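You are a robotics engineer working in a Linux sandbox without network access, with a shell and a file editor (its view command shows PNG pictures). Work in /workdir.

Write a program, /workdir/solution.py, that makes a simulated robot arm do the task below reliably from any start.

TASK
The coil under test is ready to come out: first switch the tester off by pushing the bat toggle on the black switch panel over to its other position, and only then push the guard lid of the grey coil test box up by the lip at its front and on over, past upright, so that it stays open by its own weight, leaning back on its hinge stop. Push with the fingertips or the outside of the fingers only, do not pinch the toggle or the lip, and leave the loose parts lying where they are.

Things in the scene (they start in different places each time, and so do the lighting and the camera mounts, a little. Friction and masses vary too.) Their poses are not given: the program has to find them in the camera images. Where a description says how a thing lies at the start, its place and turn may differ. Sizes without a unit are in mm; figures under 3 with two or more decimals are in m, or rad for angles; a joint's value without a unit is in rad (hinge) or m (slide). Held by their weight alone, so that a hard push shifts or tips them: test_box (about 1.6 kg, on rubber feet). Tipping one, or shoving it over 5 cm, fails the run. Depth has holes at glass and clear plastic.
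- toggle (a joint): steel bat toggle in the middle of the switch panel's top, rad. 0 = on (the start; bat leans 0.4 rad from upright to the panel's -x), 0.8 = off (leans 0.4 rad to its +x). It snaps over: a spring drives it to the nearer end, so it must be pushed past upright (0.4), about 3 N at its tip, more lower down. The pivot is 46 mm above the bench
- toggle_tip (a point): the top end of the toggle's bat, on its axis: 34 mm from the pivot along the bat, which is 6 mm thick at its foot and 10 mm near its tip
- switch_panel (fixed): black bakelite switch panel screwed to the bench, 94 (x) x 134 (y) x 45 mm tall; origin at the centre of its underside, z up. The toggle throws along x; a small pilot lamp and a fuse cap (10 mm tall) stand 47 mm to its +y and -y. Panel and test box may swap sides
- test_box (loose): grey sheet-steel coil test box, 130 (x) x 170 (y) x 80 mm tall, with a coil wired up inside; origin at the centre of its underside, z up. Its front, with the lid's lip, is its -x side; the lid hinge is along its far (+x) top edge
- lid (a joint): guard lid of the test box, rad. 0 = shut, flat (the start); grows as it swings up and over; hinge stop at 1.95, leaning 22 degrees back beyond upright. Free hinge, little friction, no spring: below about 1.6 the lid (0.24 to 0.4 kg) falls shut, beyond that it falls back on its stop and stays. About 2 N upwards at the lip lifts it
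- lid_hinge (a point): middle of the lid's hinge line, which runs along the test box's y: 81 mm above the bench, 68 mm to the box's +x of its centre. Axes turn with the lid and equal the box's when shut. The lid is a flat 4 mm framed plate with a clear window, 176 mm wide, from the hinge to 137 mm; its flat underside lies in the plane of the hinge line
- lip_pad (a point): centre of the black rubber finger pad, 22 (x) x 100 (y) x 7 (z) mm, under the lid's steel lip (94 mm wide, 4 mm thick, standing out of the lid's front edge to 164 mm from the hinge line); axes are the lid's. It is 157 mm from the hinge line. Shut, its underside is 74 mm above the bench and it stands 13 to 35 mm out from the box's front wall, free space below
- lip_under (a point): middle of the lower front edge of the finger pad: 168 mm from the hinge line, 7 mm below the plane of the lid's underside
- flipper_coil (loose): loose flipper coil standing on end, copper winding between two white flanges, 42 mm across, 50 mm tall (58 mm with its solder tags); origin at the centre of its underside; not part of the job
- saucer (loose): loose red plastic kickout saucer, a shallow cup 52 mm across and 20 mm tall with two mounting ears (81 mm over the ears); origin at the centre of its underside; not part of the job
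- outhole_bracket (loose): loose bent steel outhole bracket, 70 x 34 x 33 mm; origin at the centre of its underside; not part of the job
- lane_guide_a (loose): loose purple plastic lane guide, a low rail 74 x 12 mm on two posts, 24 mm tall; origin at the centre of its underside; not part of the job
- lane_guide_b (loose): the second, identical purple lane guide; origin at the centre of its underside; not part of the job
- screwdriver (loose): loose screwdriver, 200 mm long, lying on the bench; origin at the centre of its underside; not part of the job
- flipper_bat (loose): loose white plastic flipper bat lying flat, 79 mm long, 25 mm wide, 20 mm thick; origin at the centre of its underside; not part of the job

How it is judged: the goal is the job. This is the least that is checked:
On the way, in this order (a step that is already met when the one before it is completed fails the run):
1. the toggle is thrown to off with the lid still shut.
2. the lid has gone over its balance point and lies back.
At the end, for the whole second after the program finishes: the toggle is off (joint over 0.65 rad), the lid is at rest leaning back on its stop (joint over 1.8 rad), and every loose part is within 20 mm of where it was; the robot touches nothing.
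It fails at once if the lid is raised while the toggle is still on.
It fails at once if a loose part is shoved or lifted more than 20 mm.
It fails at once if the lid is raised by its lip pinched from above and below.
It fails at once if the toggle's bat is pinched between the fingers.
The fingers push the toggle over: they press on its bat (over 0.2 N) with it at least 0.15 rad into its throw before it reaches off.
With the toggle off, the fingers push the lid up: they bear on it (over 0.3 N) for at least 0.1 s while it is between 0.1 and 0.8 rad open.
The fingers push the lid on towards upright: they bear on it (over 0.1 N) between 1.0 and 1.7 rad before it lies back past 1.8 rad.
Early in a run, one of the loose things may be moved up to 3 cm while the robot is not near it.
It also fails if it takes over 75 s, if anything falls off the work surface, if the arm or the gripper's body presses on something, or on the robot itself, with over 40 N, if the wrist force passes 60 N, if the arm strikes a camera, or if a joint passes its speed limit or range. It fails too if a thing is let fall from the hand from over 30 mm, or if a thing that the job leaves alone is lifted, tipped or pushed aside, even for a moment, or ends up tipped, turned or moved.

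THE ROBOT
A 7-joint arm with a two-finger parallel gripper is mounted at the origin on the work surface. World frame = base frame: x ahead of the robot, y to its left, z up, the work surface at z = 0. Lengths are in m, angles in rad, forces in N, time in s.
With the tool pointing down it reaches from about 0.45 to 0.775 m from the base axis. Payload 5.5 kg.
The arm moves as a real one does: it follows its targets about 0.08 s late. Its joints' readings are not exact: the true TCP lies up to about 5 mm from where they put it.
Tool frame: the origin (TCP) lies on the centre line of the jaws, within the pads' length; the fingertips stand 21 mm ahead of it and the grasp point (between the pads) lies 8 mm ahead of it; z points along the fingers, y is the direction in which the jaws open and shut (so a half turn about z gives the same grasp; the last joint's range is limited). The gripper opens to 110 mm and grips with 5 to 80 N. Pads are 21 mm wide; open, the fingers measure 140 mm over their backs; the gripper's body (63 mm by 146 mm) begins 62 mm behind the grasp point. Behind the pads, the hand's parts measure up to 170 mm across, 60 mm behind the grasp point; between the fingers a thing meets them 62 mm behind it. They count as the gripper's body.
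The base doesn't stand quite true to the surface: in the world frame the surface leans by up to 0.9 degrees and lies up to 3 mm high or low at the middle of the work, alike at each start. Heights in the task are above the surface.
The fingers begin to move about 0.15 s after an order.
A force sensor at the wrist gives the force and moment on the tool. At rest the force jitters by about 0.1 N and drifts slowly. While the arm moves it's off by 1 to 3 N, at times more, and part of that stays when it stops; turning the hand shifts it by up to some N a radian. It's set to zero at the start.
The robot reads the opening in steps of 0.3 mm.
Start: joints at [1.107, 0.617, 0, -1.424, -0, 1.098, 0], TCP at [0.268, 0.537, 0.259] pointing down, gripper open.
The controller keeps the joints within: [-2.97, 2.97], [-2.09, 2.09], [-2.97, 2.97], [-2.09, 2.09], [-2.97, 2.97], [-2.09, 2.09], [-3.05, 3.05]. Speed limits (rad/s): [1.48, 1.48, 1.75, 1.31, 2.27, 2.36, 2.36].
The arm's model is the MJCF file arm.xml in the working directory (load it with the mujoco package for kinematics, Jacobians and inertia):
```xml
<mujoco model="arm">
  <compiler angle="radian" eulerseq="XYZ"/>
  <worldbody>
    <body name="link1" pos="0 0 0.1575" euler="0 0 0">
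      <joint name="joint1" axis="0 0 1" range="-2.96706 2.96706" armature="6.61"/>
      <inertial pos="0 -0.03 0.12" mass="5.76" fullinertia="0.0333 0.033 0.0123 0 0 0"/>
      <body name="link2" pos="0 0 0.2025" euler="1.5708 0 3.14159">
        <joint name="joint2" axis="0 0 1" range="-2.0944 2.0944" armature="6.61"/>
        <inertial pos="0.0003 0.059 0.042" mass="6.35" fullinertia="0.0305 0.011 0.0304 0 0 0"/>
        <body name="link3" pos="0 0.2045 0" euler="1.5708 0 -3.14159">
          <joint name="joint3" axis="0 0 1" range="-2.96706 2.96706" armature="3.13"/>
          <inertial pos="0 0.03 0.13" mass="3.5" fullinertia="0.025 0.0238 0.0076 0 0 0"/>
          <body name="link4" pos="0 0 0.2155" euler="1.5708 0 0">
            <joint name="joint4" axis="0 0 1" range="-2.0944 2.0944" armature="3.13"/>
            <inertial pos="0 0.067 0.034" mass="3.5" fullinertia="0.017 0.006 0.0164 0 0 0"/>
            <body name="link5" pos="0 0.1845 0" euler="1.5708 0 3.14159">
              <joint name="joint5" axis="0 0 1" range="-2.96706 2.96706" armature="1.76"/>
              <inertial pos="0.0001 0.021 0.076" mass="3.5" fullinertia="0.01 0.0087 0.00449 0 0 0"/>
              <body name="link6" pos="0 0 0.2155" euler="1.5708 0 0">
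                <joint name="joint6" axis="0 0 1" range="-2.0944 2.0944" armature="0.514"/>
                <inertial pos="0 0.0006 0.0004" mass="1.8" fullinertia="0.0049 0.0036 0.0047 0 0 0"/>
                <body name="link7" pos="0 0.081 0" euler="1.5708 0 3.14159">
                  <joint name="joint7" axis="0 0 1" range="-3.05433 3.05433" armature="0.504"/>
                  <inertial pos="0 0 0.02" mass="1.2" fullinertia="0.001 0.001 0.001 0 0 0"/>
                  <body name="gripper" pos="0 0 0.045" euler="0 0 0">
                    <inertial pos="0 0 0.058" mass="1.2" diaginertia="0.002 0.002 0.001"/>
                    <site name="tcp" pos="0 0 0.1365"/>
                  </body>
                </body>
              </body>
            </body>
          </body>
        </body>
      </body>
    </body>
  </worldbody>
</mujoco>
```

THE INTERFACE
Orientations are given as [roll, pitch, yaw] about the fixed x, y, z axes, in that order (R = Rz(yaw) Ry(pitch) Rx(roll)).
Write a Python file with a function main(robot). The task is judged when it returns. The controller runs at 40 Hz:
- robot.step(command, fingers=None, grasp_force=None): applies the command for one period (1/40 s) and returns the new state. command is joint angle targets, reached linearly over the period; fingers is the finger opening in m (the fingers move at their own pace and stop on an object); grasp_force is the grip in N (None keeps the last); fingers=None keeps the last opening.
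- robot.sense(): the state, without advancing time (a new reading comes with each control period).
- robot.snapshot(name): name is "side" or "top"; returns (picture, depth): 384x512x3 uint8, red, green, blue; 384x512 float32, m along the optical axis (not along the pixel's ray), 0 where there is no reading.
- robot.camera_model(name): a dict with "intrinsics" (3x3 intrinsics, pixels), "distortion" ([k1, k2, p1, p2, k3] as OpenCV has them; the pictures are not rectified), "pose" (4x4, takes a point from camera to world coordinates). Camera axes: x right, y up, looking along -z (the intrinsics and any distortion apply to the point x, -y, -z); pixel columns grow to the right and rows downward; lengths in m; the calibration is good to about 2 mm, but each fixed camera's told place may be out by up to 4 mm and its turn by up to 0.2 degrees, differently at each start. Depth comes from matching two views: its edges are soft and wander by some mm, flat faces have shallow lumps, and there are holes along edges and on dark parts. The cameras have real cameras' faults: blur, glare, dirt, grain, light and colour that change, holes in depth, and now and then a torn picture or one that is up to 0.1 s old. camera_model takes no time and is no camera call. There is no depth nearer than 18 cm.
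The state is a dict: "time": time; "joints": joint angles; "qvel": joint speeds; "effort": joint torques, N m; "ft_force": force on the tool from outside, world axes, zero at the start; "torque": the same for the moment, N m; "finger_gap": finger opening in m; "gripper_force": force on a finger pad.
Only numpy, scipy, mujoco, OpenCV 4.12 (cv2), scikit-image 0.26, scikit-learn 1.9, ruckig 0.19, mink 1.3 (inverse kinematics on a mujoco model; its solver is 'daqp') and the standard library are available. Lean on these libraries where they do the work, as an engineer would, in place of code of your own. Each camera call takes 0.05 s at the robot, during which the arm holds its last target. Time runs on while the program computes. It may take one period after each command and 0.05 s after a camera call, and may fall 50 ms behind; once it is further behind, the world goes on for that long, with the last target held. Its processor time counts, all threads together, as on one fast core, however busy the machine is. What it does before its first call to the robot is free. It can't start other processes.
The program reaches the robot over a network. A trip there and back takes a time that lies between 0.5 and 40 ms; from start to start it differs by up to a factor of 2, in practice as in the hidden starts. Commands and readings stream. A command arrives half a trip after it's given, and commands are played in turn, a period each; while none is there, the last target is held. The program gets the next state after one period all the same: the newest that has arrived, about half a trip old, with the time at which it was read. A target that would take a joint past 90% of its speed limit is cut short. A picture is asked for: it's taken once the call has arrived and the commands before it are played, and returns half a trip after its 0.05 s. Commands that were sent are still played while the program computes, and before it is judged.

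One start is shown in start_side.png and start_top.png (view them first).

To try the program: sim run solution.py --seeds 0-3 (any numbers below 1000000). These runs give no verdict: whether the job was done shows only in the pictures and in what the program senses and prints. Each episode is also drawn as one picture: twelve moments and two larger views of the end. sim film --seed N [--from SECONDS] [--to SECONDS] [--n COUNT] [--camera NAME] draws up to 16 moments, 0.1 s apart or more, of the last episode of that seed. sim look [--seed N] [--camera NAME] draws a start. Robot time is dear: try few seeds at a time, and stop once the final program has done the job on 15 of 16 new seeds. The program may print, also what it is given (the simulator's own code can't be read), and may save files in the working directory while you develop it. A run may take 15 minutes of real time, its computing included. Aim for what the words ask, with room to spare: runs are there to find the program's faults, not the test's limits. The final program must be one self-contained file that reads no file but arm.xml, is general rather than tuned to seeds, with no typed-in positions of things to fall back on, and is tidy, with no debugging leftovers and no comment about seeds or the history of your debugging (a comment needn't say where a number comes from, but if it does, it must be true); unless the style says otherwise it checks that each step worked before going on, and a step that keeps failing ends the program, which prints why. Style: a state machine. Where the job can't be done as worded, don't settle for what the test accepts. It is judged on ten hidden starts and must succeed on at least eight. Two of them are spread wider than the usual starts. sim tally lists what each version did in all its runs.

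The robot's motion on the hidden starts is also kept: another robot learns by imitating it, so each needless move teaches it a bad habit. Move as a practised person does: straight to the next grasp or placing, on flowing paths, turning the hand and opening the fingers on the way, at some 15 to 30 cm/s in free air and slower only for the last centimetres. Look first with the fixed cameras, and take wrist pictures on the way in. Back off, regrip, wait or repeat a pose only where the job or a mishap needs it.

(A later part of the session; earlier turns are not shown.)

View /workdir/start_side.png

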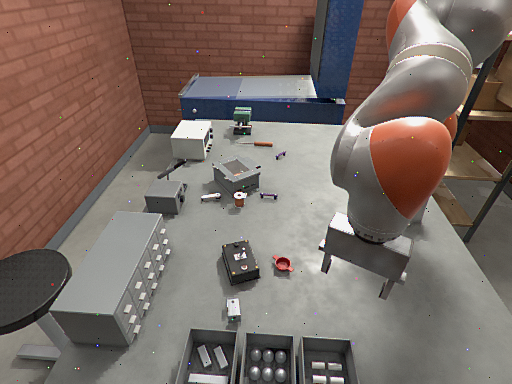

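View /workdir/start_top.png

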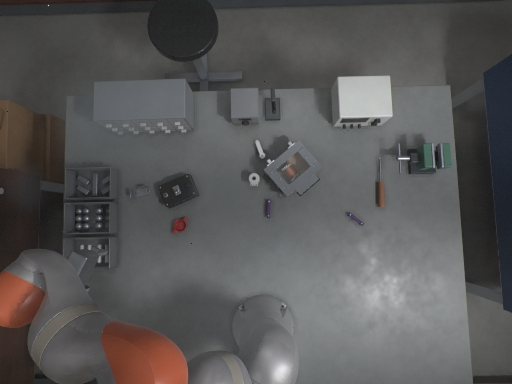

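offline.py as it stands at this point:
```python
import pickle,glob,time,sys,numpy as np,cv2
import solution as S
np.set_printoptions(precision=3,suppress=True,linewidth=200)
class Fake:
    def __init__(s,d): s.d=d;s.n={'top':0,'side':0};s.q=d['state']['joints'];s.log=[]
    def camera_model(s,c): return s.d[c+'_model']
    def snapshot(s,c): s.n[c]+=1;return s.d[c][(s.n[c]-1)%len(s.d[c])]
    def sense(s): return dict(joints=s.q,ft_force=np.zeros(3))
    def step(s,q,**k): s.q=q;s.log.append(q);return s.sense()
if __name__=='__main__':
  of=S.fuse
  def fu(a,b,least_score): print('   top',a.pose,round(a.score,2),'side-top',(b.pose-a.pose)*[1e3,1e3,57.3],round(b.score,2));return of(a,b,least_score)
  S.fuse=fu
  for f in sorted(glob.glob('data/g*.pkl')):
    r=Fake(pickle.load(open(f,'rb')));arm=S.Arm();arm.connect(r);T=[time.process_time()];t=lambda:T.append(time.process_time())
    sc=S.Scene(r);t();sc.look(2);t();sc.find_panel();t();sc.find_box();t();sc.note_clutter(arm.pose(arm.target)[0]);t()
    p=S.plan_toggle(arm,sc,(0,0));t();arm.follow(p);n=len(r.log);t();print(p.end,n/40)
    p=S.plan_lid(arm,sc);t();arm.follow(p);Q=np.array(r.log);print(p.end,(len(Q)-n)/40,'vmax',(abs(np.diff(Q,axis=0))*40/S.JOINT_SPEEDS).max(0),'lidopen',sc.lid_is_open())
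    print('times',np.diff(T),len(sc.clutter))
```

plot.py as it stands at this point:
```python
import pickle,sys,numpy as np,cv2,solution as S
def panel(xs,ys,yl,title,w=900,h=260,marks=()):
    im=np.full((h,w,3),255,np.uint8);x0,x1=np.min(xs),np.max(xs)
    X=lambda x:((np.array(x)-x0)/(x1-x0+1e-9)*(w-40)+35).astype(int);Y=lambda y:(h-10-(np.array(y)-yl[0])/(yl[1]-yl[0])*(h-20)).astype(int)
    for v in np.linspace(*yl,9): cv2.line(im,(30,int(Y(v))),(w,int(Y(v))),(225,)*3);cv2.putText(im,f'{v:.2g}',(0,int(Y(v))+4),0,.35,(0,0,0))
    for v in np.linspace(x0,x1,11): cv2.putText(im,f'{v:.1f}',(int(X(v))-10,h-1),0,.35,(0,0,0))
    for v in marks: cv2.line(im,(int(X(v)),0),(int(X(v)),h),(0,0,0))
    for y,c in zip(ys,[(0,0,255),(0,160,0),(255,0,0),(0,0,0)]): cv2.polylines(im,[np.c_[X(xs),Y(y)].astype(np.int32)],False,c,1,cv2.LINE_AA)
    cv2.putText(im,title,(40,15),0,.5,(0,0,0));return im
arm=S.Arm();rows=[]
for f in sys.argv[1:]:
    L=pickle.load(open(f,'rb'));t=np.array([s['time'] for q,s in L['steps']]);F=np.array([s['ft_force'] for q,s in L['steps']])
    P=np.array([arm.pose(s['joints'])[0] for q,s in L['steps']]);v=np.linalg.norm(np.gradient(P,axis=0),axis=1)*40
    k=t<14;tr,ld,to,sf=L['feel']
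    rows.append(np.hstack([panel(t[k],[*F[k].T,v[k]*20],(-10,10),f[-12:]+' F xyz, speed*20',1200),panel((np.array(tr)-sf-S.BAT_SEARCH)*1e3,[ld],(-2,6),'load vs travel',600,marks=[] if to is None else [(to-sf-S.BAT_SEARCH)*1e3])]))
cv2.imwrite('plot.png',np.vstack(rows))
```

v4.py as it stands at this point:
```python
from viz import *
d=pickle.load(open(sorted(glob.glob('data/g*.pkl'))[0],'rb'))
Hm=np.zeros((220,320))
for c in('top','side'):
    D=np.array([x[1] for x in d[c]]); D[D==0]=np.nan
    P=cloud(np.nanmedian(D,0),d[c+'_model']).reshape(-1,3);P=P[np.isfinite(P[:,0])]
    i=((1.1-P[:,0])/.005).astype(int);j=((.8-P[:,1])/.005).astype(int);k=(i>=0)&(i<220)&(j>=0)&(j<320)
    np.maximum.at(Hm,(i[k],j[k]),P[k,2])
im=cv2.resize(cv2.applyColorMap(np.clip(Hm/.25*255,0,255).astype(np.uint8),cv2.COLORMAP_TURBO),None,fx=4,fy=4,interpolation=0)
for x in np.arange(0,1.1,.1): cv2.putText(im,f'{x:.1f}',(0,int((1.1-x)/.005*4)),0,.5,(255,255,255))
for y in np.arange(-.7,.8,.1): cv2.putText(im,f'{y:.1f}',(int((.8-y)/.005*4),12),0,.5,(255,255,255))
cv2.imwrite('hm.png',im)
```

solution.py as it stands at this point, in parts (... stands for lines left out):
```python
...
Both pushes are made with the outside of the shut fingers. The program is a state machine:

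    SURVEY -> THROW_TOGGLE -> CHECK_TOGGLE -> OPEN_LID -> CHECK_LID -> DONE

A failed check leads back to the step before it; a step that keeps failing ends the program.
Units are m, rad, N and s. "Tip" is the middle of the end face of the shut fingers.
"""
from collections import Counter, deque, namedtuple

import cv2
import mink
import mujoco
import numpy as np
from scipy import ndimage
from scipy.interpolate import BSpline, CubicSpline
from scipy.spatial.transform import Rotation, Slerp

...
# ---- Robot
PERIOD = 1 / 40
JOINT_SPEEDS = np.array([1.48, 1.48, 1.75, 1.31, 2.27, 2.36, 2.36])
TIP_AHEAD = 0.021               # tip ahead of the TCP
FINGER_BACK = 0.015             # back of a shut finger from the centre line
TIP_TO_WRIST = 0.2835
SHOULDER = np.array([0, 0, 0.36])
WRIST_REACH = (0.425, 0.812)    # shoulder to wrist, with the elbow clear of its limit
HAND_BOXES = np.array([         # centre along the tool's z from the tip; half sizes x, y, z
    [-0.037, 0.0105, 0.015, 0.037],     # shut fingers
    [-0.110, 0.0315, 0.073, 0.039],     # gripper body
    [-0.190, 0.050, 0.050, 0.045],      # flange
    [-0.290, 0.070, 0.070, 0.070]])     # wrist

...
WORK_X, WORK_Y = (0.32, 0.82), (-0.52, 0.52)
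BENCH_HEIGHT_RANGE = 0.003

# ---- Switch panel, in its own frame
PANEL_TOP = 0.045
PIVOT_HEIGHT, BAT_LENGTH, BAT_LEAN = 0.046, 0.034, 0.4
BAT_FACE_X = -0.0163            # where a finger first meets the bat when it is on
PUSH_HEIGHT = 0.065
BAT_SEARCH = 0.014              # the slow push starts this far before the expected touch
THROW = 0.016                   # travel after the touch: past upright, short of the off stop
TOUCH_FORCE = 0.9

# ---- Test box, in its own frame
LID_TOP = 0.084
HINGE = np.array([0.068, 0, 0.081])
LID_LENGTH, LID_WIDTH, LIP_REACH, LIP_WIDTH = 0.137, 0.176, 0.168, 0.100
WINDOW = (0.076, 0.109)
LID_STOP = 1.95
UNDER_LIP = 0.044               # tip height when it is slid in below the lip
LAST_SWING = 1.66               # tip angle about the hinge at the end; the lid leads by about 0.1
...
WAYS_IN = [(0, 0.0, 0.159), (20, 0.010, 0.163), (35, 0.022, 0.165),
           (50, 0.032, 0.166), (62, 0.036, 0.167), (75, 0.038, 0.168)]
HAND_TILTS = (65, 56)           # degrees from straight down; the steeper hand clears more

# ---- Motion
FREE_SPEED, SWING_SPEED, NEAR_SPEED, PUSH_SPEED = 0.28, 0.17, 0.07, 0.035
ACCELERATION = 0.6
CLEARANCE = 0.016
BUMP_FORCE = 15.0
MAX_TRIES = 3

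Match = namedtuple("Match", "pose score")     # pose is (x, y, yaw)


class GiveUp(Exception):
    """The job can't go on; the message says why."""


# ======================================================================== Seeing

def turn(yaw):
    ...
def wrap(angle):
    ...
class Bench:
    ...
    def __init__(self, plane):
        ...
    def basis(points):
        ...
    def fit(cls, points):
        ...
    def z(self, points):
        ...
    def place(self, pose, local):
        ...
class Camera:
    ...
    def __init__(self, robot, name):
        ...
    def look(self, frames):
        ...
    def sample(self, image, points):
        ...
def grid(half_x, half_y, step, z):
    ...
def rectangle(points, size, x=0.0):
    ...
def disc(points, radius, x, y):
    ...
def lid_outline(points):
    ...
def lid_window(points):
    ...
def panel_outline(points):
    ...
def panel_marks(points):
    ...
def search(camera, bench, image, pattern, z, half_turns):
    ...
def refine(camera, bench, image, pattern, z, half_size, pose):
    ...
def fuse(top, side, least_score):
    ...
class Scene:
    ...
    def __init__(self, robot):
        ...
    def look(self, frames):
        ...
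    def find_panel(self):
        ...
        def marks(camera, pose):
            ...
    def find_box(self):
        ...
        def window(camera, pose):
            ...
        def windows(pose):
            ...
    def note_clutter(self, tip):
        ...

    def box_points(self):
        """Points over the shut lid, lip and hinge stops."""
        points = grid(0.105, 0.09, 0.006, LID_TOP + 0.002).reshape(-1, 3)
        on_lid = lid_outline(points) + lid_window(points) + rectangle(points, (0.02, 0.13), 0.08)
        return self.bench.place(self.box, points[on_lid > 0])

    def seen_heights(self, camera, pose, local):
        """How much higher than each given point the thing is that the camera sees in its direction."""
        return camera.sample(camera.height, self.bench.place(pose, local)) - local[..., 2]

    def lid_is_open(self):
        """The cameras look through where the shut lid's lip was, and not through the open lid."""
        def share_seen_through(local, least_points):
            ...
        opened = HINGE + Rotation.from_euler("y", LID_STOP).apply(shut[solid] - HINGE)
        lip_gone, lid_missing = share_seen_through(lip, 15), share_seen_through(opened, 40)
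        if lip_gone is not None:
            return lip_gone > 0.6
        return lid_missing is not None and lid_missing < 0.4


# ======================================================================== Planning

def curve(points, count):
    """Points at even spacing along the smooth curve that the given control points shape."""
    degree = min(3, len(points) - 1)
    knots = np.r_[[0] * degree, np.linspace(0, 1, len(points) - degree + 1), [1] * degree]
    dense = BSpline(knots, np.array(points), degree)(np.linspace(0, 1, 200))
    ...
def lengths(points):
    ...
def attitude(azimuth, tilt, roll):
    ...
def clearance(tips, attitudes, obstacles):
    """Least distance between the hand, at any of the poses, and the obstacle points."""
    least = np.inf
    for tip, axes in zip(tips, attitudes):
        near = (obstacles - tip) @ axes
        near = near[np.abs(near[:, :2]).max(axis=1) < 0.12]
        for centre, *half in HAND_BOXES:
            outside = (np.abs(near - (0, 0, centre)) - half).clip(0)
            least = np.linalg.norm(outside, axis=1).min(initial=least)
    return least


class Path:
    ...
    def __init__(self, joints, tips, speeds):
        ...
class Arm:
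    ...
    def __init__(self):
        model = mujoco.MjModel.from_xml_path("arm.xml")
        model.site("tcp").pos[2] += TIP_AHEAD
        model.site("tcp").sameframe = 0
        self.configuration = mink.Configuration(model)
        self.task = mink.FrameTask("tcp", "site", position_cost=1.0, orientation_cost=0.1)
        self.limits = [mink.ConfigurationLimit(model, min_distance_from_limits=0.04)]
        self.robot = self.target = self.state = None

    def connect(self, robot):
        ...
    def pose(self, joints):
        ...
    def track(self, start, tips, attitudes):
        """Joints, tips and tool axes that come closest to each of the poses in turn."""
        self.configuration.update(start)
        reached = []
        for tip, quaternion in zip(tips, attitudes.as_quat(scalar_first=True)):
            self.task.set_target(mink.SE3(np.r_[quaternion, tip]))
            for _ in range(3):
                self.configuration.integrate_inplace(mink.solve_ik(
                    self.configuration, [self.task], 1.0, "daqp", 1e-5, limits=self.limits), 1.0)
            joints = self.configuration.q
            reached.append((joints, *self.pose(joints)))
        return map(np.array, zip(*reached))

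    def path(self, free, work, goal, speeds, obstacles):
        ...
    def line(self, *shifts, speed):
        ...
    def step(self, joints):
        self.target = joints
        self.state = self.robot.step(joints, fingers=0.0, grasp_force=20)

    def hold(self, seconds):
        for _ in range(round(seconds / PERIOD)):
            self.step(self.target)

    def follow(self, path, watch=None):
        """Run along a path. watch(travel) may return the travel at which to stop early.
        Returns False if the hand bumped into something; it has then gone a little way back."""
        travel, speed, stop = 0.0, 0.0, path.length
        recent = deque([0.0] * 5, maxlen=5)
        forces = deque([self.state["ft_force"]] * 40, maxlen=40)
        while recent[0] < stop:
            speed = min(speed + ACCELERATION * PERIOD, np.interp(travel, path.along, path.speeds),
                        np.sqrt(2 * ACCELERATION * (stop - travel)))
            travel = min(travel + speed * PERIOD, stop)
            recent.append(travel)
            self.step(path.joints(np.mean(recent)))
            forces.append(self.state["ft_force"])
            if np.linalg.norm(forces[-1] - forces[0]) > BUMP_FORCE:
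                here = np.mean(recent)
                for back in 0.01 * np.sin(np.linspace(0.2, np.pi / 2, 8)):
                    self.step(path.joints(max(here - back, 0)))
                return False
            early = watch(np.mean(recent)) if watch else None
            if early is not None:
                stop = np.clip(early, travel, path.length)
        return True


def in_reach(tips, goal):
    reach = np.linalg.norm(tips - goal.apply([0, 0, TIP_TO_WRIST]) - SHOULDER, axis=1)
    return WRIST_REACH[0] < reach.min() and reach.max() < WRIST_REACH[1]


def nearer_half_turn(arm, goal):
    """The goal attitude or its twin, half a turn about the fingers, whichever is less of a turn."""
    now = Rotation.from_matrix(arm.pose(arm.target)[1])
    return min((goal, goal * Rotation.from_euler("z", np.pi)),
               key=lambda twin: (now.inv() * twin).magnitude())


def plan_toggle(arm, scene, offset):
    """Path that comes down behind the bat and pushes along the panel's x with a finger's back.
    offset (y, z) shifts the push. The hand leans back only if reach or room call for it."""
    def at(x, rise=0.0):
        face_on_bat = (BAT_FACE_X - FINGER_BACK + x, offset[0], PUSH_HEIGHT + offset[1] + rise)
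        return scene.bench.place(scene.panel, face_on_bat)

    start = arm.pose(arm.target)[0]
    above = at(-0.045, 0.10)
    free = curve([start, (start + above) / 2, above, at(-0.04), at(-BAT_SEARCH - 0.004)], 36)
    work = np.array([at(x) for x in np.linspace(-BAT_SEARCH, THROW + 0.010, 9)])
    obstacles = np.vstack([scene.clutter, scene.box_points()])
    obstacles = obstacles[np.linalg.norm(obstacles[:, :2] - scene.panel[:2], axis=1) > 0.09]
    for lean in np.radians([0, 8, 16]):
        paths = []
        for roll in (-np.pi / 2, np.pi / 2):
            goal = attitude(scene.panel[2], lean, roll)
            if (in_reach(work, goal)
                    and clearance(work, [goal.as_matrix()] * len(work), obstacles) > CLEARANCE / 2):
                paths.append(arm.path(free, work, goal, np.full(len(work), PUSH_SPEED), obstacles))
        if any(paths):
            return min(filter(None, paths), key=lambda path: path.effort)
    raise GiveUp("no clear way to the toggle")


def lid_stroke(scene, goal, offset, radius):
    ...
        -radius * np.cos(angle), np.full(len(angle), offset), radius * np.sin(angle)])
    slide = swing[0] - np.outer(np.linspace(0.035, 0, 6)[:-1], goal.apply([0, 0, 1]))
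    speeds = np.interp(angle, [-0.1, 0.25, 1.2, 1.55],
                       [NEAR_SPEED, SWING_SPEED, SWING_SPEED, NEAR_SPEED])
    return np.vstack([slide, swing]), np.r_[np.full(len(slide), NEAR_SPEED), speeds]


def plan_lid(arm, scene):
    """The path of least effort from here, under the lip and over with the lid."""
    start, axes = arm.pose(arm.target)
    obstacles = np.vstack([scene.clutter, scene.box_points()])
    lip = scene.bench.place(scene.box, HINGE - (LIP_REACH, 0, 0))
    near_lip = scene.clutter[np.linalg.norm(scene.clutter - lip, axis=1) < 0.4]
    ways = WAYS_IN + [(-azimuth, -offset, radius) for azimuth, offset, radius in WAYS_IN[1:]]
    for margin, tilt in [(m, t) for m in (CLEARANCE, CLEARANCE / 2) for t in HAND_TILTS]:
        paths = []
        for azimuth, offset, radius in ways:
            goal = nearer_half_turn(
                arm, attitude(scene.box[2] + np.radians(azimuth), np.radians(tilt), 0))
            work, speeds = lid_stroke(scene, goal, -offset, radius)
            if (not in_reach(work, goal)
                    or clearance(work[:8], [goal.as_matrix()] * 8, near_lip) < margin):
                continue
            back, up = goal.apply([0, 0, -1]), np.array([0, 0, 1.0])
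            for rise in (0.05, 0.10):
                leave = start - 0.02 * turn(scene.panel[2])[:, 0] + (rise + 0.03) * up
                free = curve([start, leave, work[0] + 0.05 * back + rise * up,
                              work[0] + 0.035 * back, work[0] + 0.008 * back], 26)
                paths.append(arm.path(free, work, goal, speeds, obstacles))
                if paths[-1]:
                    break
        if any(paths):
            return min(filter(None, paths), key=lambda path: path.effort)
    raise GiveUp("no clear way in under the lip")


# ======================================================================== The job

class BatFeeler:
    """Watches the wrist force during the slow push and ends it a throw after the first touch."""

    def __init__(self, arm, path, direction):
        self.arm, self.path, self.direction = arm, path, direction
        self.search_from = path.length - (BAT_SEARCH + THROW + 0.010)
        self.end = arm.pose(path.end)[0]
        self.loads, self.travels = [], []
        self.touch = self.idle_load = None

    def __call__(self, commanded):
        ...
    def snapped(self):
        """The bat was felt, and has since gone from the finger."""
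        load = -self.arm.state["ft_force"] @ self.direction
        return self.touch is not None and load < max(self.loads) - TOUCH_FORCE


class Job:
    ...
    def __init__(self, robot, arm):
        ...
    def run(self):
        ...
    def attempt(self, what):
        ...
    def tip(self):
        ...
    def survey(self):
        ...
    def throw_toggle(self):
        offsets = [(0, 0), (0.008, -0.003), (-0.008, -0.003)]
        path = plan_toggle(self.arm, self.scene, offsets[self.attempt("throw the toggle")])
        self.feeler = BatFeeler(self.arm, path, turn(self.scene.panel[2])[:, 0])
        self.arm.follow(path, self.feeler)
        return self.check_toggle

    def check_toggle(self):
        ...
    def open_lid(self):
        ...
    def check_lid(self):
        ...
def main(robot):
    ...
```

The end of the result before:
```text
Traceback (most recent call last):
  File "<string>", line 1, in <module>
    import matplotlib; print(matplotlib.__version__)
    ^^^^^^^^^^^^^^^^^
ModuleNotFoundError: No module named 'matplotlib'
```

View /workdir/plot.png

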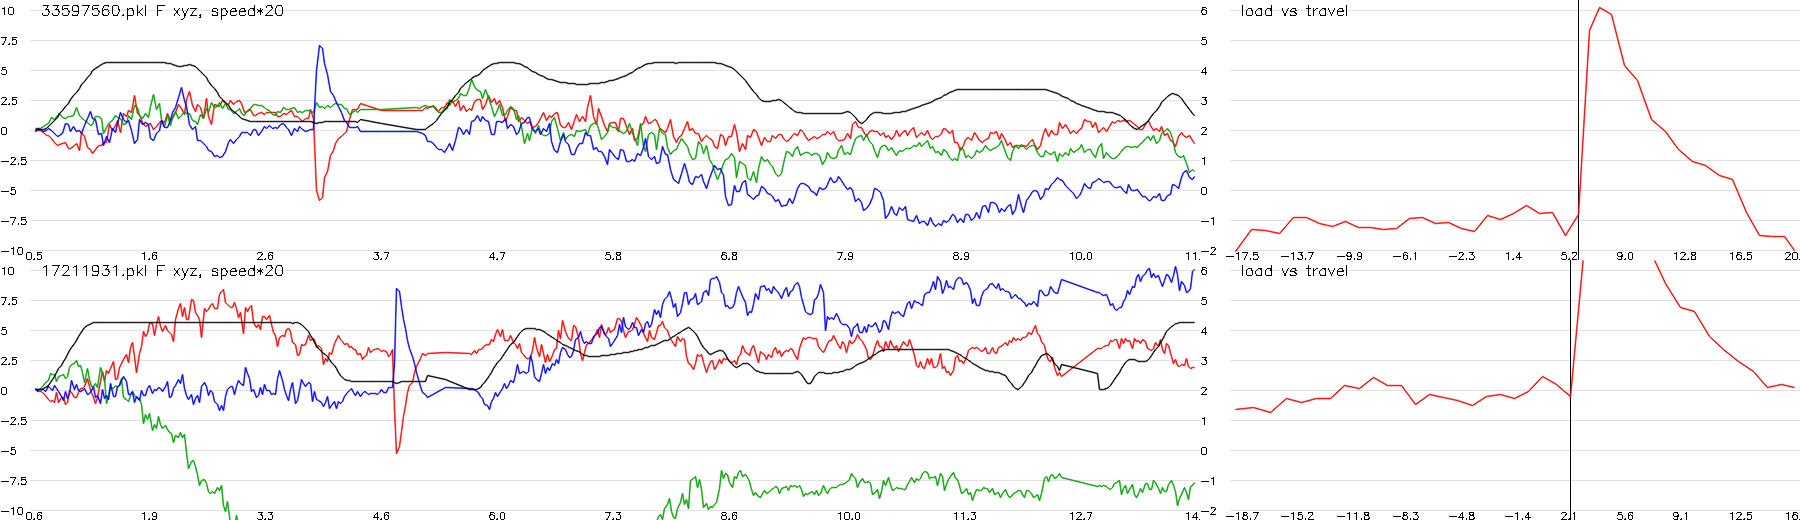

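```bash
cd /workdir; cat > lidchk.py <<'E'
import pickle,sys,numpy as np,cv2,solution as S
from offline import Fake
rows=[]
for f in sys.argv[1:]:
    L=pickle.load(open(f,'rb'))
    sn={c:[x[2] for x in L['snaps'] if x[0]==c] for c in('top','side')}
    sc=S.Scene(Fake(dict(state=dict(joints=0),top_model=L['top_model'],side_model=L['side_model'],**sn)))
    sc.look(2);sc.find_panel();sc.find_box();a=sc.lid_is_open();sc.look(1);b=sc.lid_is_open();sc.look(1);print(a,b,sc.lid_is_open())
    shut=S.grid(.1,.09,.005,S.LID_TOP);solid=S.ndimage.binary_erosion(S.lid_outline(shut),iterations=2)
    op=S.HINGE+S.Rotation.from_euler('y',1.95).apply((shut-S.HINGE).reshape(-1,3)).reshape(shut.shape);r=[]
    for c in sc.cameras:
      for g in(shut,op):
        h=sc.seen_heights(c,sc.box,g);z=cv2.applyColorMap(np.clip(np.nan_to_num(h)/.16*255+128,0,255).astype(np.uint8),cv2.COLORMAP_TURBO);z[np.isnan(h)]=0;z[~solid]//=2
        r.append(cv2.resize(z[::-1,::-1],None,fx=8,fy=8,interpolation=0))
    rows.append(np.hstack(r))
cv2.imwrite('plot.png',np.vstack(rows))
E
python lidchk.py logs/*.pkl
```

View /workdir/plot.png

```text
False False True
False False False
```

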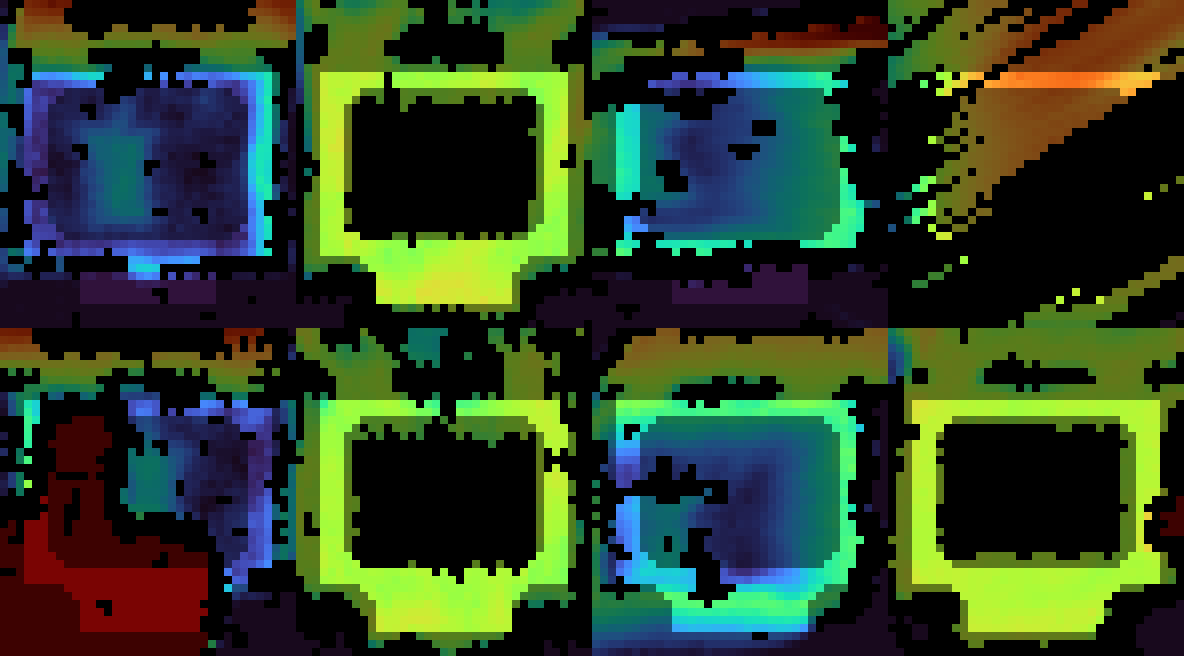

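```bash
cd /workdir; python - <<'E'
s=open('solution.py').read()
def rep(a,b):
    global s
    assert s.count(a)==1,a
    s=s.replace(a,b)
i=s.index("    def seen_heights");j=s.index("# ======================================================================== Planning")
s=s[:i]+'''    def seen_above(self, camera, points):
        """How far above each of these points of the box's frame the camera's ray to it ends."""
        return camera.sample(camera.height, self.bench.place(self.box, points[None]))[0] - points[:, 2]

    def lid_is_open(self):
        """The lid is seen leaning on its stop. If the arm hides that place or it is seen edge on,
        the inside of the box must show where the shut lid's window would leave a hole."""
        shut = grid(0.1, 0.09, 0.005, LID_TOP)
        swing = Rotation.from_euler("y", LID_STOP)
        frame = ndimage.binary_erosion(lid_outline(shut), iterations=2) & (shut[..., 0] < 0.01)
        leaning = HINGE + swing.apply(shut[frame] - HINGE)
        middle = self.bench.place(self.box, leaning.mean(axis=0))
        normal = turn(self.box[2]) @ swing.apply([0, 0, 1])
        verdicts = []
        for camera in self.cameras:
            sight, above = middle - camera.origin, self.seen_above(camera, leaning)
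            on_lid, beyond = np.sum(np.abs(above) < 0.025), np.sum(above < -0.04)
            if abs(sight @ normal) > 0.25 * np.linalg.norm(sight) and on_lid + beyond >= 40:
                verdicts.append(on_lid > beyond)
        return any(verdicts or [np.mean(self.seen_above(camera, shut[lid_window(shut) > 0]) < 0) > 0.4
                                for camera in self.cameras])


'''+s[j:]
rep("PUSH_HEIGHT = 0.065\n","PUSH_HEIGHT = 0.066\nPUSH_LEANS = (8, 16, 0)         # degrees; a finger that leans with the bat drags on it less\n")
rep("THROW = 0.016                   # travel after the touch: past upright, short of the off stop\nTOUCH_FORCE = 0.9",
"THROW = 0.015                   # travel after the touch: past upright, short of the off stop\nPUSH_END = THROW + BAT_SEARCH\nTOUCH_FORCE = 1.2")
rep("BUMP_FORCE = 15.0","BUMP_FORCE, BAT_BUMP_FORCE = 11.0, 20.0     # changes of wrist force within a quarter second")
rep('''        self.limits = [mink''','''        self.calm_elbow = mink.DampingTask(model, cost=0.003 * np.array([1, 1, 4, 1, 1, 1, 1]))
        self.limits = [mink''')
rep('''            for _ in range(3):
                self.configuration.integrate_inplace(mink.solve_ik(
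                    self.configuration, [self.task], 1.0, "daqp", 1e-5, limits=self.limits), 1.0)
''','''            for _ in range(3):
                move = mink.solve_ik(self.configuration, [self.task, self.calm_elbow], 1.0, "daqp",
                                     limits=self.limits)
                self.configuration.integrate_inplace(move, 1.0)
''')
rep("def follow(self, path, watch=None):","def follow(self, path, watch=None, bump_force=BUMP_FORCE):")
rep('''] * 40, maxlen=40)''','''] * 10, maxlen=10)''')
rep("forces[0]) > BUMP_FORCE","forces[0]) > bump_force")
rep("    offset (y, z) shifts the push. The hand leans back only if reach or room call for it.","    offset (y, z) shifts the push.")
rep("np.linspace(-BAT_SEARCH, THROW + 0.010, 9)","np.linspace(-BAT_SEARCH, PUSH_END, 9)")
rep("np.radians([0, 8, 16])","np.radians(PUSH_LEANS)")
rep("(BAT_SEARCH + THROW + 0.010)","(BAT_SEARCH + PUSH_END)")
rep('''        """The bat was felt, and has since gone from the finger."""
        load = -self.arm.state["ft_force"] @ self.direction
        return self.touch is not None and load < max(self.loads) - TOUCH_FORCE
''','''        """The bat resisted over a good part of its throw, and has since gone from the finger."""
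        if self.touch is None:
            return False
        loads, travels = np.array(self.loads) - self.idle_load, np.array(self.travels) - self.touch
        left = -self.arm.state["ft_force"] @ self.direction - self.idle_load
        resisted = travels[loads > TOUCH_FORCE / 2].max() > THROW / 3
        return resisted and travels[-1] > 0.7 * THROW and left < loads.max() / 2
''')
rep("self.arm.follow(path, self.feeler)","self.arm.follow(path, self.feeler, BAT_BUMP_FORCE)")
i=s.index("def plan_lid");j=s.index("# ======================================================================== The job")
s=s[:i]+'''def lid_paths(arm, scene, tilt, margin):
    """Yields (cost, path) for each way in that is clear and in reach, the most head-on first."""
    start, up = arm.pose(arm.target)[0], np.array([0, 0, 1.0])
    obstacles = np.vstack([scene.clutter, scene.box_points()])
    for azimuth, offset, radius in WAYS_IN:
        for side in (1, -1) if azimuth else (1,):
            heading = scene.box[2] + side * np.radians(azimuth)
            goal = nearer_half_turn(arm, attitude(heading, np.radians(tilt), 0))
            work, speeds = lid_stroke(scene, goal, -side * offset, radius)
            if (not in_reach(work, goal)
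                    or clearance(work, [goal.as_matrix()] * len(work), scene.clutter) < margin):
                continue
            back = goal.apply([0, 0, -1])
            for rise in (0.05, 0.10):
                leave = start - 0.02 * turn(scene.panel[2])[:, 0] + (rise + 0.03) * up
                free = curve([start, leave, work[0] + 0.05 * back + rise * up,
                              work[0] + 0.035 * back, work[0] + 0.008 * back], 26)
                path = arm.path(free, work, goal, speeds, obstacles)
                if path:
                    yield path.effort + np.radians(azimuth), path
                    break


def plan_lid(arm, scene):
    """The easiest of the first few paths from here, under the lip and over with the lid."""
    for margin, tilt in product((CLEARANCE, CLEARANCE / 2), HAND_TILTS):
        options = list(islice(lid_paths(arm, scene, tilt, margin), 3))
        if options:
            return min(options, key=lambda option: option[0])[1]
    raise GiveUp("no clear way in under the lip")


'''+s[j:]
rep("namedtuple\n\n","namedtuple\nfrom itertools import islice, product\n\n")
rep('''    least = np.inf
    for tip, axes in zip(tips, attitudes):
        near = (obstacles - tip) @ axes
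        near = near[np.abs(near[:, :2]).max(axis=1) < 0.12]
        for centre, *half in HAND_BOXES:
            outside = (np.abs(near - (0, 0, centre)) - half).clip(0)
            least = np.linalg.norm(outside, axis=1).min(initial=least)
    return least
''','''    near = (obstacles - tips[:, None]) @ np.asarray(attitudes)
    near = near[(np.abs(near[..., 0]) < 0.10) & (np.abs(near[..., 1]) < 0.10) & (near[..., 2] < 0.03)]
    return min(np.linalg.norm((np.abs(near - (0, 0, centre)) - half).clip(0), axis=1).min(initial=1)
               for centre, *half in HAND_BOXES)
''')
open('solution.py','w').write(s)
E
sed -i 's/sc.seen_heights(c,sc.box,g)/sc.seen_above(c,g.reshape(-1,3)).reshape(g.shape[:2])/' lidchk.py
python lidchk.py logs/*.pkl; OMP_NUM_THREADS=1 python offline.py | grep -v side-top
```

```text
False False True
False False True
[-0.278  0.85  -0.085 -1.535  0.243  0.661  0.737] 4.875
[ 0.789  0.988 -0.177 -1.258 -1.002  1.347  2.198] 6.05 vmax [0.597 0.467 0.053 0.603 0.47  0.351 0.616] lidopen False
times [0.056 0.038 0.066 0.156 0.023 0.088 0.005 0.183] 5656
[ 0.166  0.955 -0.015 -1.317 -0.102  0.76  -0.868] 4.0
[-0.799  1.049  0.073 -1.102  1.039  1.47  -2.163] 5.825 vmax [0.598 0.455 0.054 0.544 0.482 0.375 0.616] lidopen False
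times [0.058 0.033 0.055 0.123 0.019 0.066 0.006 0.288] 5640
[ 0.595  0.91  -0.    -1.419 -0.14   0.711 -0.757] 3.175
[-0.669  0.833  0.166 -1.602  1.41   0.951 -2.325] 6.4 vmax [0.601 0.353 0.114 0.602 0.563 0.297 0.621] lidopen False
times [0.099 0.033 0.071 0.151 0.023 0.082 0.003 0.143] 5643
[-0.281  0.977 -0.026 -1.256 -0.032  0.776 -1.227] 4.85
[ 0.572  0.864 -0.07  -1.495 -1.103  1.344 -0.804] 5.725 vmax [0.572 0.368 0.027 0.431 0.4   0.249 0.333] lidopen False
times [0.063 0.039 0.076 0.15  0.022 0.075 0.005 0.259] 6013
[-0.402  0.895 -0.112 -1.451  0.145  0.663  1.447] 5.05
[ 0.736  0.958 -0.209 -1.339 -1.153  1.103  2.17 ] 5.925 vmax [0.607 0.382 0.078 0.494 0.606 0.273 0.596] lidopen False
times [0.06  0.033 0.067 0.178 0.026 0.097 0.006 0.15 ] 5564
[ 0.34   0.937 -0.02  -1.363 -0.141  0.766 -0.514] 3.675
[-0.803  0.829  0.149 -1.593  1.236  1.125 -2.328] 6.4 vmax [0.6   0.364 0.099 0.605 0.525 0.359 0.621] lidopen False
times [0.055 0.033 0.057 0.139 0.031 0.145 0.007 0.258] 5503
[-0.198  0.73  -0.098 -1.807  0.154  0.472  1.406] 4.55
[ 0.925  0.879 -0.204 -1.507 -1.257  1.026  2.26 ] 5.925 vmax [0.612 0.373 0.088 0.512 0.606 0.287 0.627] lidopen False
times [0.041 0.033 0.055 0.127 0.017 0.063 0.004 0.117] 5724
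[ 0.424  0.951 -0.077 -1.338  0.109  0.717  1.429] 3.675
[-0.574  1.054 -0.027 -1.098  1.177  1.415  1.   ] 5.65 vmax [0.603 0.403 0.039 0.453 0.514 0.286 0.554] lidopen False
times [0.043 0.032 0.059 0.145 0.018 0.074 0.003 0.233] 5670
```

```bash
cd /workdir; cat > off2.py <<'E'
from offline import *
src=open('plot.py').read().split('arm=S.Arm()')[0];exec(src.replace('[(0,0,255),(0,160,0),(255,0,0),(0,0,0)]','[(0,0,255),(0,160,0),(255,0,0),(0,0,0),(200,0,200),(0,160,200),(200,160,0),(150,150,150)]'))
rows=[]
for f in sorted(glob.glob('data/g*.pkl')):
    r=Fake(pickle.load(open(f,'rb')));arm=S.Arm();arm.connect(r)
    sc=S.Scene(r);sc.look(2);sc.find_panel();sc.find_box();sc.note_clutter(arm.pose(arm.target)[0])
    arm.follow(S.plan_toggle(arm,sc,(0,0)));n=len(r.log);p=S.plan_lid(arm,sc);arm.follow(p);Q=np.array(r.log)
    P=np.array([arm.pose(q)[0] for q in Q]);v=np.linalg.norm(np.gradient(P,axis=0),axis=1)*40;z=arm.pose(Q[-1])[1][:,2]
    im=np.full((260,400,3),255,np.uint8);px=lambda p:np.int32(np.c_[(0.55-p[:,1])*400,(0.82-p[:,0])*400])
    for c in px(np.vstack([sc.clutter,sc.box_points()])): cv2.circle(im,tuple(map(int,c)),1,(190,190,190))
    cv2.polylines(im,[px(P)],False,(0,0,255))
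    im2=np.full((260,400,3),255,np.uint8);cv2.polylines(im2,[np.int32(np.c_[(0.55-P[:,1])*400,250-P[:,2]*800])],False,(0,0,255))
    rows.append(np.hstack([panel(np.arange(len(Q))/40,[*Q.T,v*10],(-3,3),f'az {np.degrees(np.arctan2(z[1],z[0])-sc.box[2]):.0f} tilt {np.degrees(np.arccos(-z[2])):.0f}',600),im,im2[:,:1]]))
cv2.imwrite('plot.png',np.hstack([np.vstack(rows[:4]),np.vstack(rows[4:])]))
E
python off2.py
```

View /workdir/plot.png

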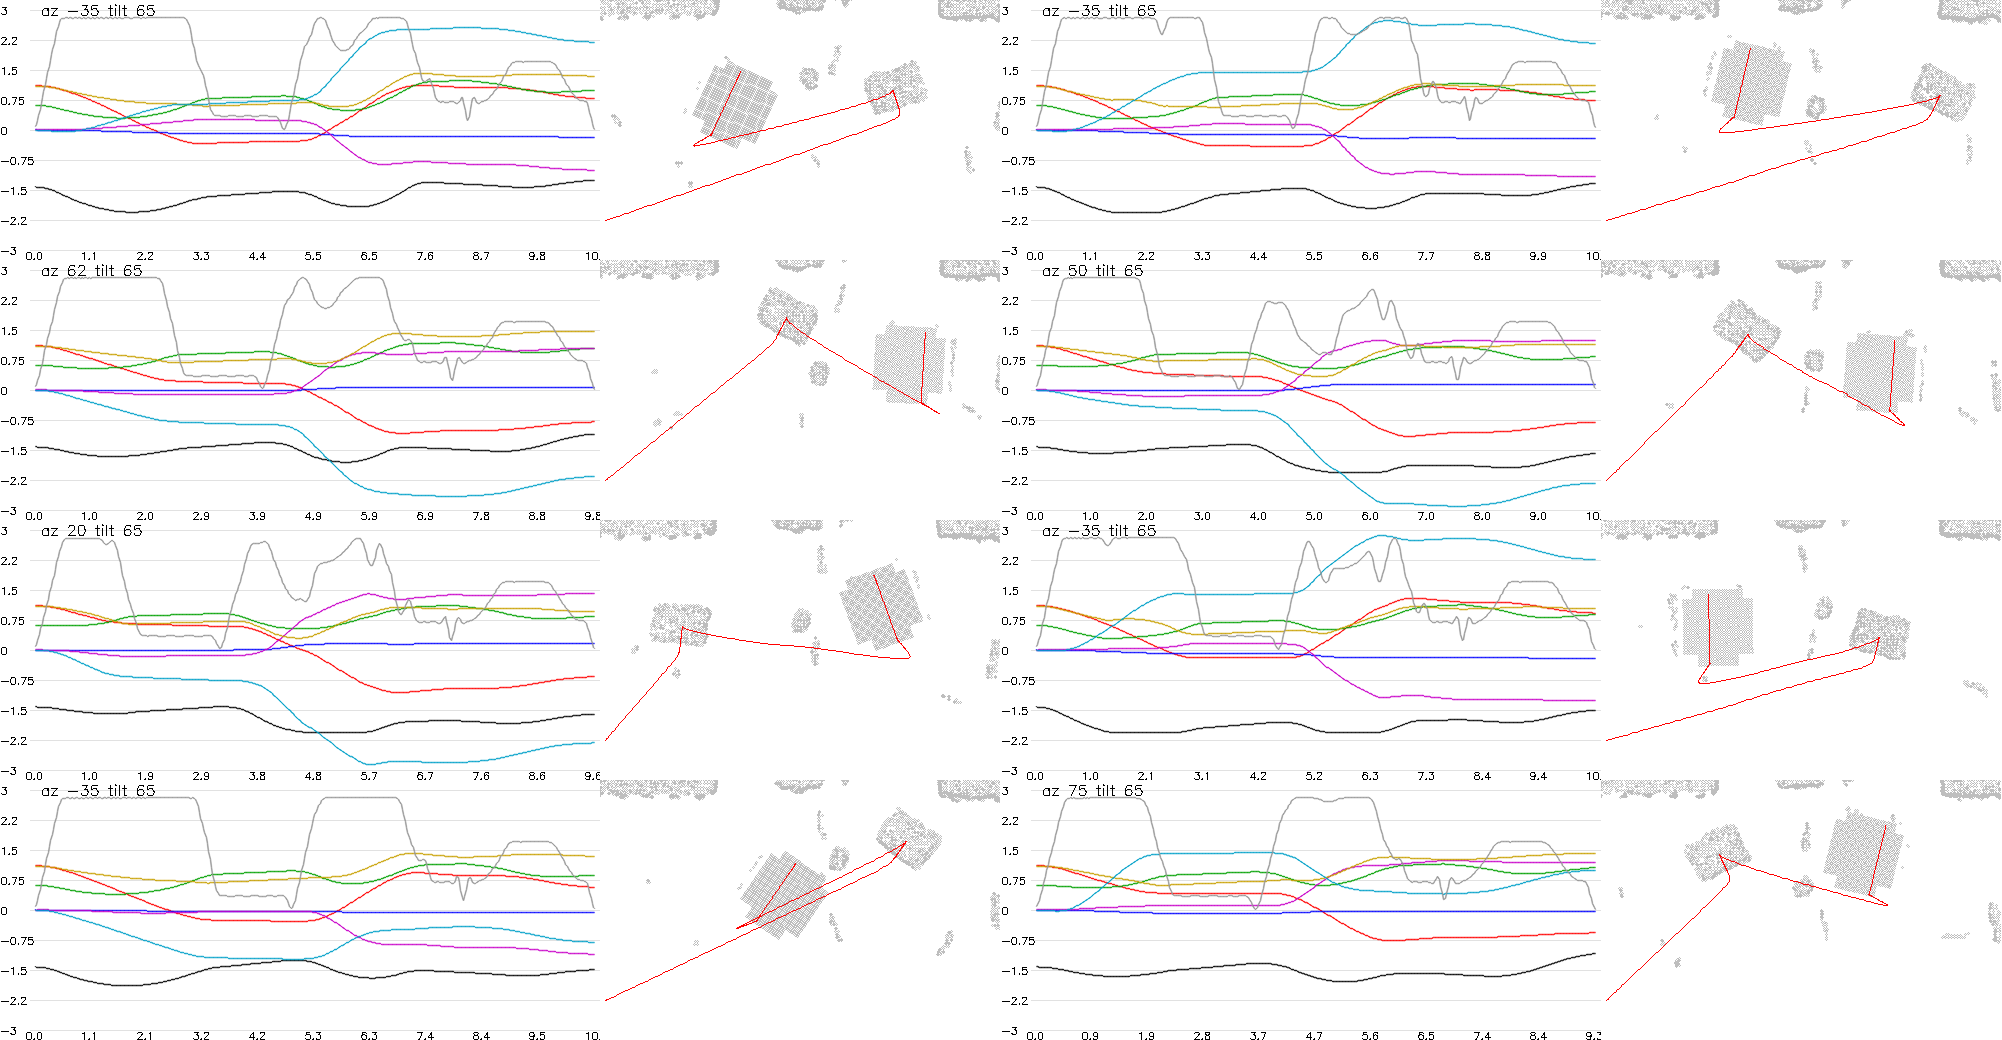

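```bash
cd /workdir; python - <<'E'
s=open('solution.py').read()
def rep(a,b):
    global s
    assert s.count(a)==1,a
    s=s.replace(a,b)
rep("limits=0.04","limits=0.05");rep("(0.425, 0.812)","(0.430, 0.812)")
i=s.index("def nearer_half_turn");j=s.index("def plan_toggle")
s=s[:i]+'''def twins(arm, goal):
    """The goal attitude and the same one half a turn about the fingers, the nearer one first."""
    now = Rotation.from_matrix(arm.pose(arm.target)[1])
    return sorted((goal, goal * Rotation.from_euler("z", np.pi)),
                  key=lambda twin: (now.inv() * twin).magnitude())


'''+s[j:]
rep('''        paths = []
        for roll in (-np.pi / 2, np.pi / 2):
            goal = attitude(scene.panel[2], lean, roll)
            if (in_reach(work, goal)
                    and clearance(work, [goal.as_matrix()] * len(work), obstacles) > CLEARANCE / 2):
                paths.append(arm.path(free, work, goal, np.full(len(work), PUSH_SPEED), obstacles))
        if any(paths):
            return min(filter(None, paths), key=lambda path: path.effort)
''','''        goal = attitude(scene.panel[2], lean, np.pi / 2)
        if not workable(work, goal, obstacles, CLEARANCE / 2):
            continue
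        for twin in twins(arm, goal):
            path = arm.path(free, work, twin, np.full(len(work), PUSH_SPEED), obstacles)
            if path:
                return path
''')
rep('''def in_reach(tips, goal):
    reach = np.linalg.norm(tips - goal.apply([0, 0, TIP_TO_WRIST]) - SHOULDER, axis=1)
    return WRIST_REACH[0] < reach.min() and reach.max() < WRIST_REACH[1]
''','''def workable(tips, goal, obstacles, margin):
    """With the hand at the goal attitude, all these tips are in reach and clear of the obstacles."""
    reach = np.linalg.norm(tips - goal.apply([0, 0, TIP_TO_WRIST]) - SHOULDER, axis=1)
    return (WRIST_REACH[0] < reach.min() and reach.max() < WRIST_REACH[1]
            and clearance(tips, goal.as_matrix(), obstacles) > margin)
''')
rep("np.asarray(attitudes)","attitudes")
rep("nearer_half_turn(arm, attitude(heading, np.radians(tilt), 0))","attitude(heading, np.radians(tilt), 0)")
rep('''            if (not in_reach(work, goal)
                    or clearance(work, [goal.as_matrix()] * len(work), scene.clutter) < margin):
''','''            if not workable(work, goal, scene.clutter, margin):
''')
rep("for rise in (0.05, 0.10):","for rise, twin in product((0.05, 0.10), twins(arm, goal)):")
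rep("arm.path(free, work, goal, speeds, obstacles)","arm.path(free, work, twin, speeds, obstacles)")
open('solution.py','w').write(s)
E
cat > stress.py <<'E'
from offline import *
from multiprocessing import Pool
d=pickle.load(open(sorted(glob.glob('data/g*.pkl'))[0],'rb'))
r=Fake(d);arm=S.Arm();arm.connect(r);sc=S.Scene(r);sc.look(2);sc.find_panel();sc.find_box();sc.note_clutter(arm.pose(arm.target)[0])
C=sc.clutter;static=C[(C[:,0]>.73)|(abs(C[:,1])>.47)];q0=arm.target.copy()
def one(i):
    g=np.random.default_rng(i);sg=g.choice([-1,1])
    while 1:
        sc.box=np.array([g.uniform(.49,.68),sg*g.uniform(.04,.34),g.uniform(-.85,.85)]);sc.panel=np.array([g.uniform(.48,.72),-sg*g.uniform(.04,.38),g.uniform(-.85,.85)])
        coil=np.array([g.uniform(.48,.66),g.uniform(-.08,.08),0]);B=sc.box_points()
        if np.linalg.norm(sc.box[:2]-sc.panel[:2])>.26 and np.linalg.norm(B[:,:2]-coil[:2],axis=1).min()>.04 and np.linalg.norm(sc.panel[:2]-coil[:2])>.1:break
    gp=S.grid(.021,.021,.007,.052).reshape(-1,3);gp=gp[np.hypot(*gp.T[:2])<.022]
    sc.clutter=np.vstack([static,sc.bench.place(coil,gp),sc.bench.place(sc.panel,S.grid(.045,.065,.008,.046).reshape(-1,3))])
    r.q=q0;arm.connect(r);r.log=[]
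    try:
        p=S.plan_toggle(arm,sc,(0,0));arm.follow(p);t=time.process_time();p=S.plan_lid(arm,sc);t=time.process_time()-t;arm.follow(p)
    except S.GiveUp as e: print(i,e,sc.box,sc.panel,coil);return None
    Q=np.array(r.log);z=arm.pose(Q[-1])[1][:,2]
    return [len(Q)/40,t,(abs(np.diff(Q,axis=0))*40/S.JOINT_SPEEDS).max(),abs(np.diff(Q,2,axis=0)).max()*1600,abs(Q[:,3]).max(),abs(Q[:,5]).max(),abs(Q[:,6]).max(),abs(np.degrees(S.wrap(np.arctan2(z[1],z[0])-sc.box[2]))),np.degrees(np.arccos(-z[2]))]
R=Pool(4).map(one,range(300));R=np.array([x for x in R if x]);print(len(R));print('T cpu v a q4 q6 q7 az tilt');print(np.percentile(R,[0,10,50,90,99,100],axis=0))
E
OMP_NUM_THREADS=1 python stress.py
```

```text
195 no clear way in under the lip [ 0.612 -0.151 -0.845] [0.709 0.279 0.492] [0.578 0.015 0.   ]
277 no clear way in under the lip [ 0.536 -0.171 -0.783] [ 0.623  0.232 -0.615] [ 0.508 -0.002  0.   ]
298
T cpu v a q4 q6 q7 az tilt
[[ 7.925  0.048  0.327  1.826  1.436  1.098  0.748  0.    56.   ]
 [ 9.092  0.104  0.537  2.401  1.789  1.098  1.239  0.    65.   ]
 [10.025  0.15   0.609  4.009  2.012  1.267  2.634 35.    65.   ]
 [11.75   0.31   0.62   5.659  2.047  1.467  2.965 62.    65.   ]
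 [12.604  0.398  0.624  7.244  2.05   1.584  3.006 75.    65.   ]
 [13.675  0.536  0.627  7.702  2.05   1.88   3.018 75.    65.   ]]
```

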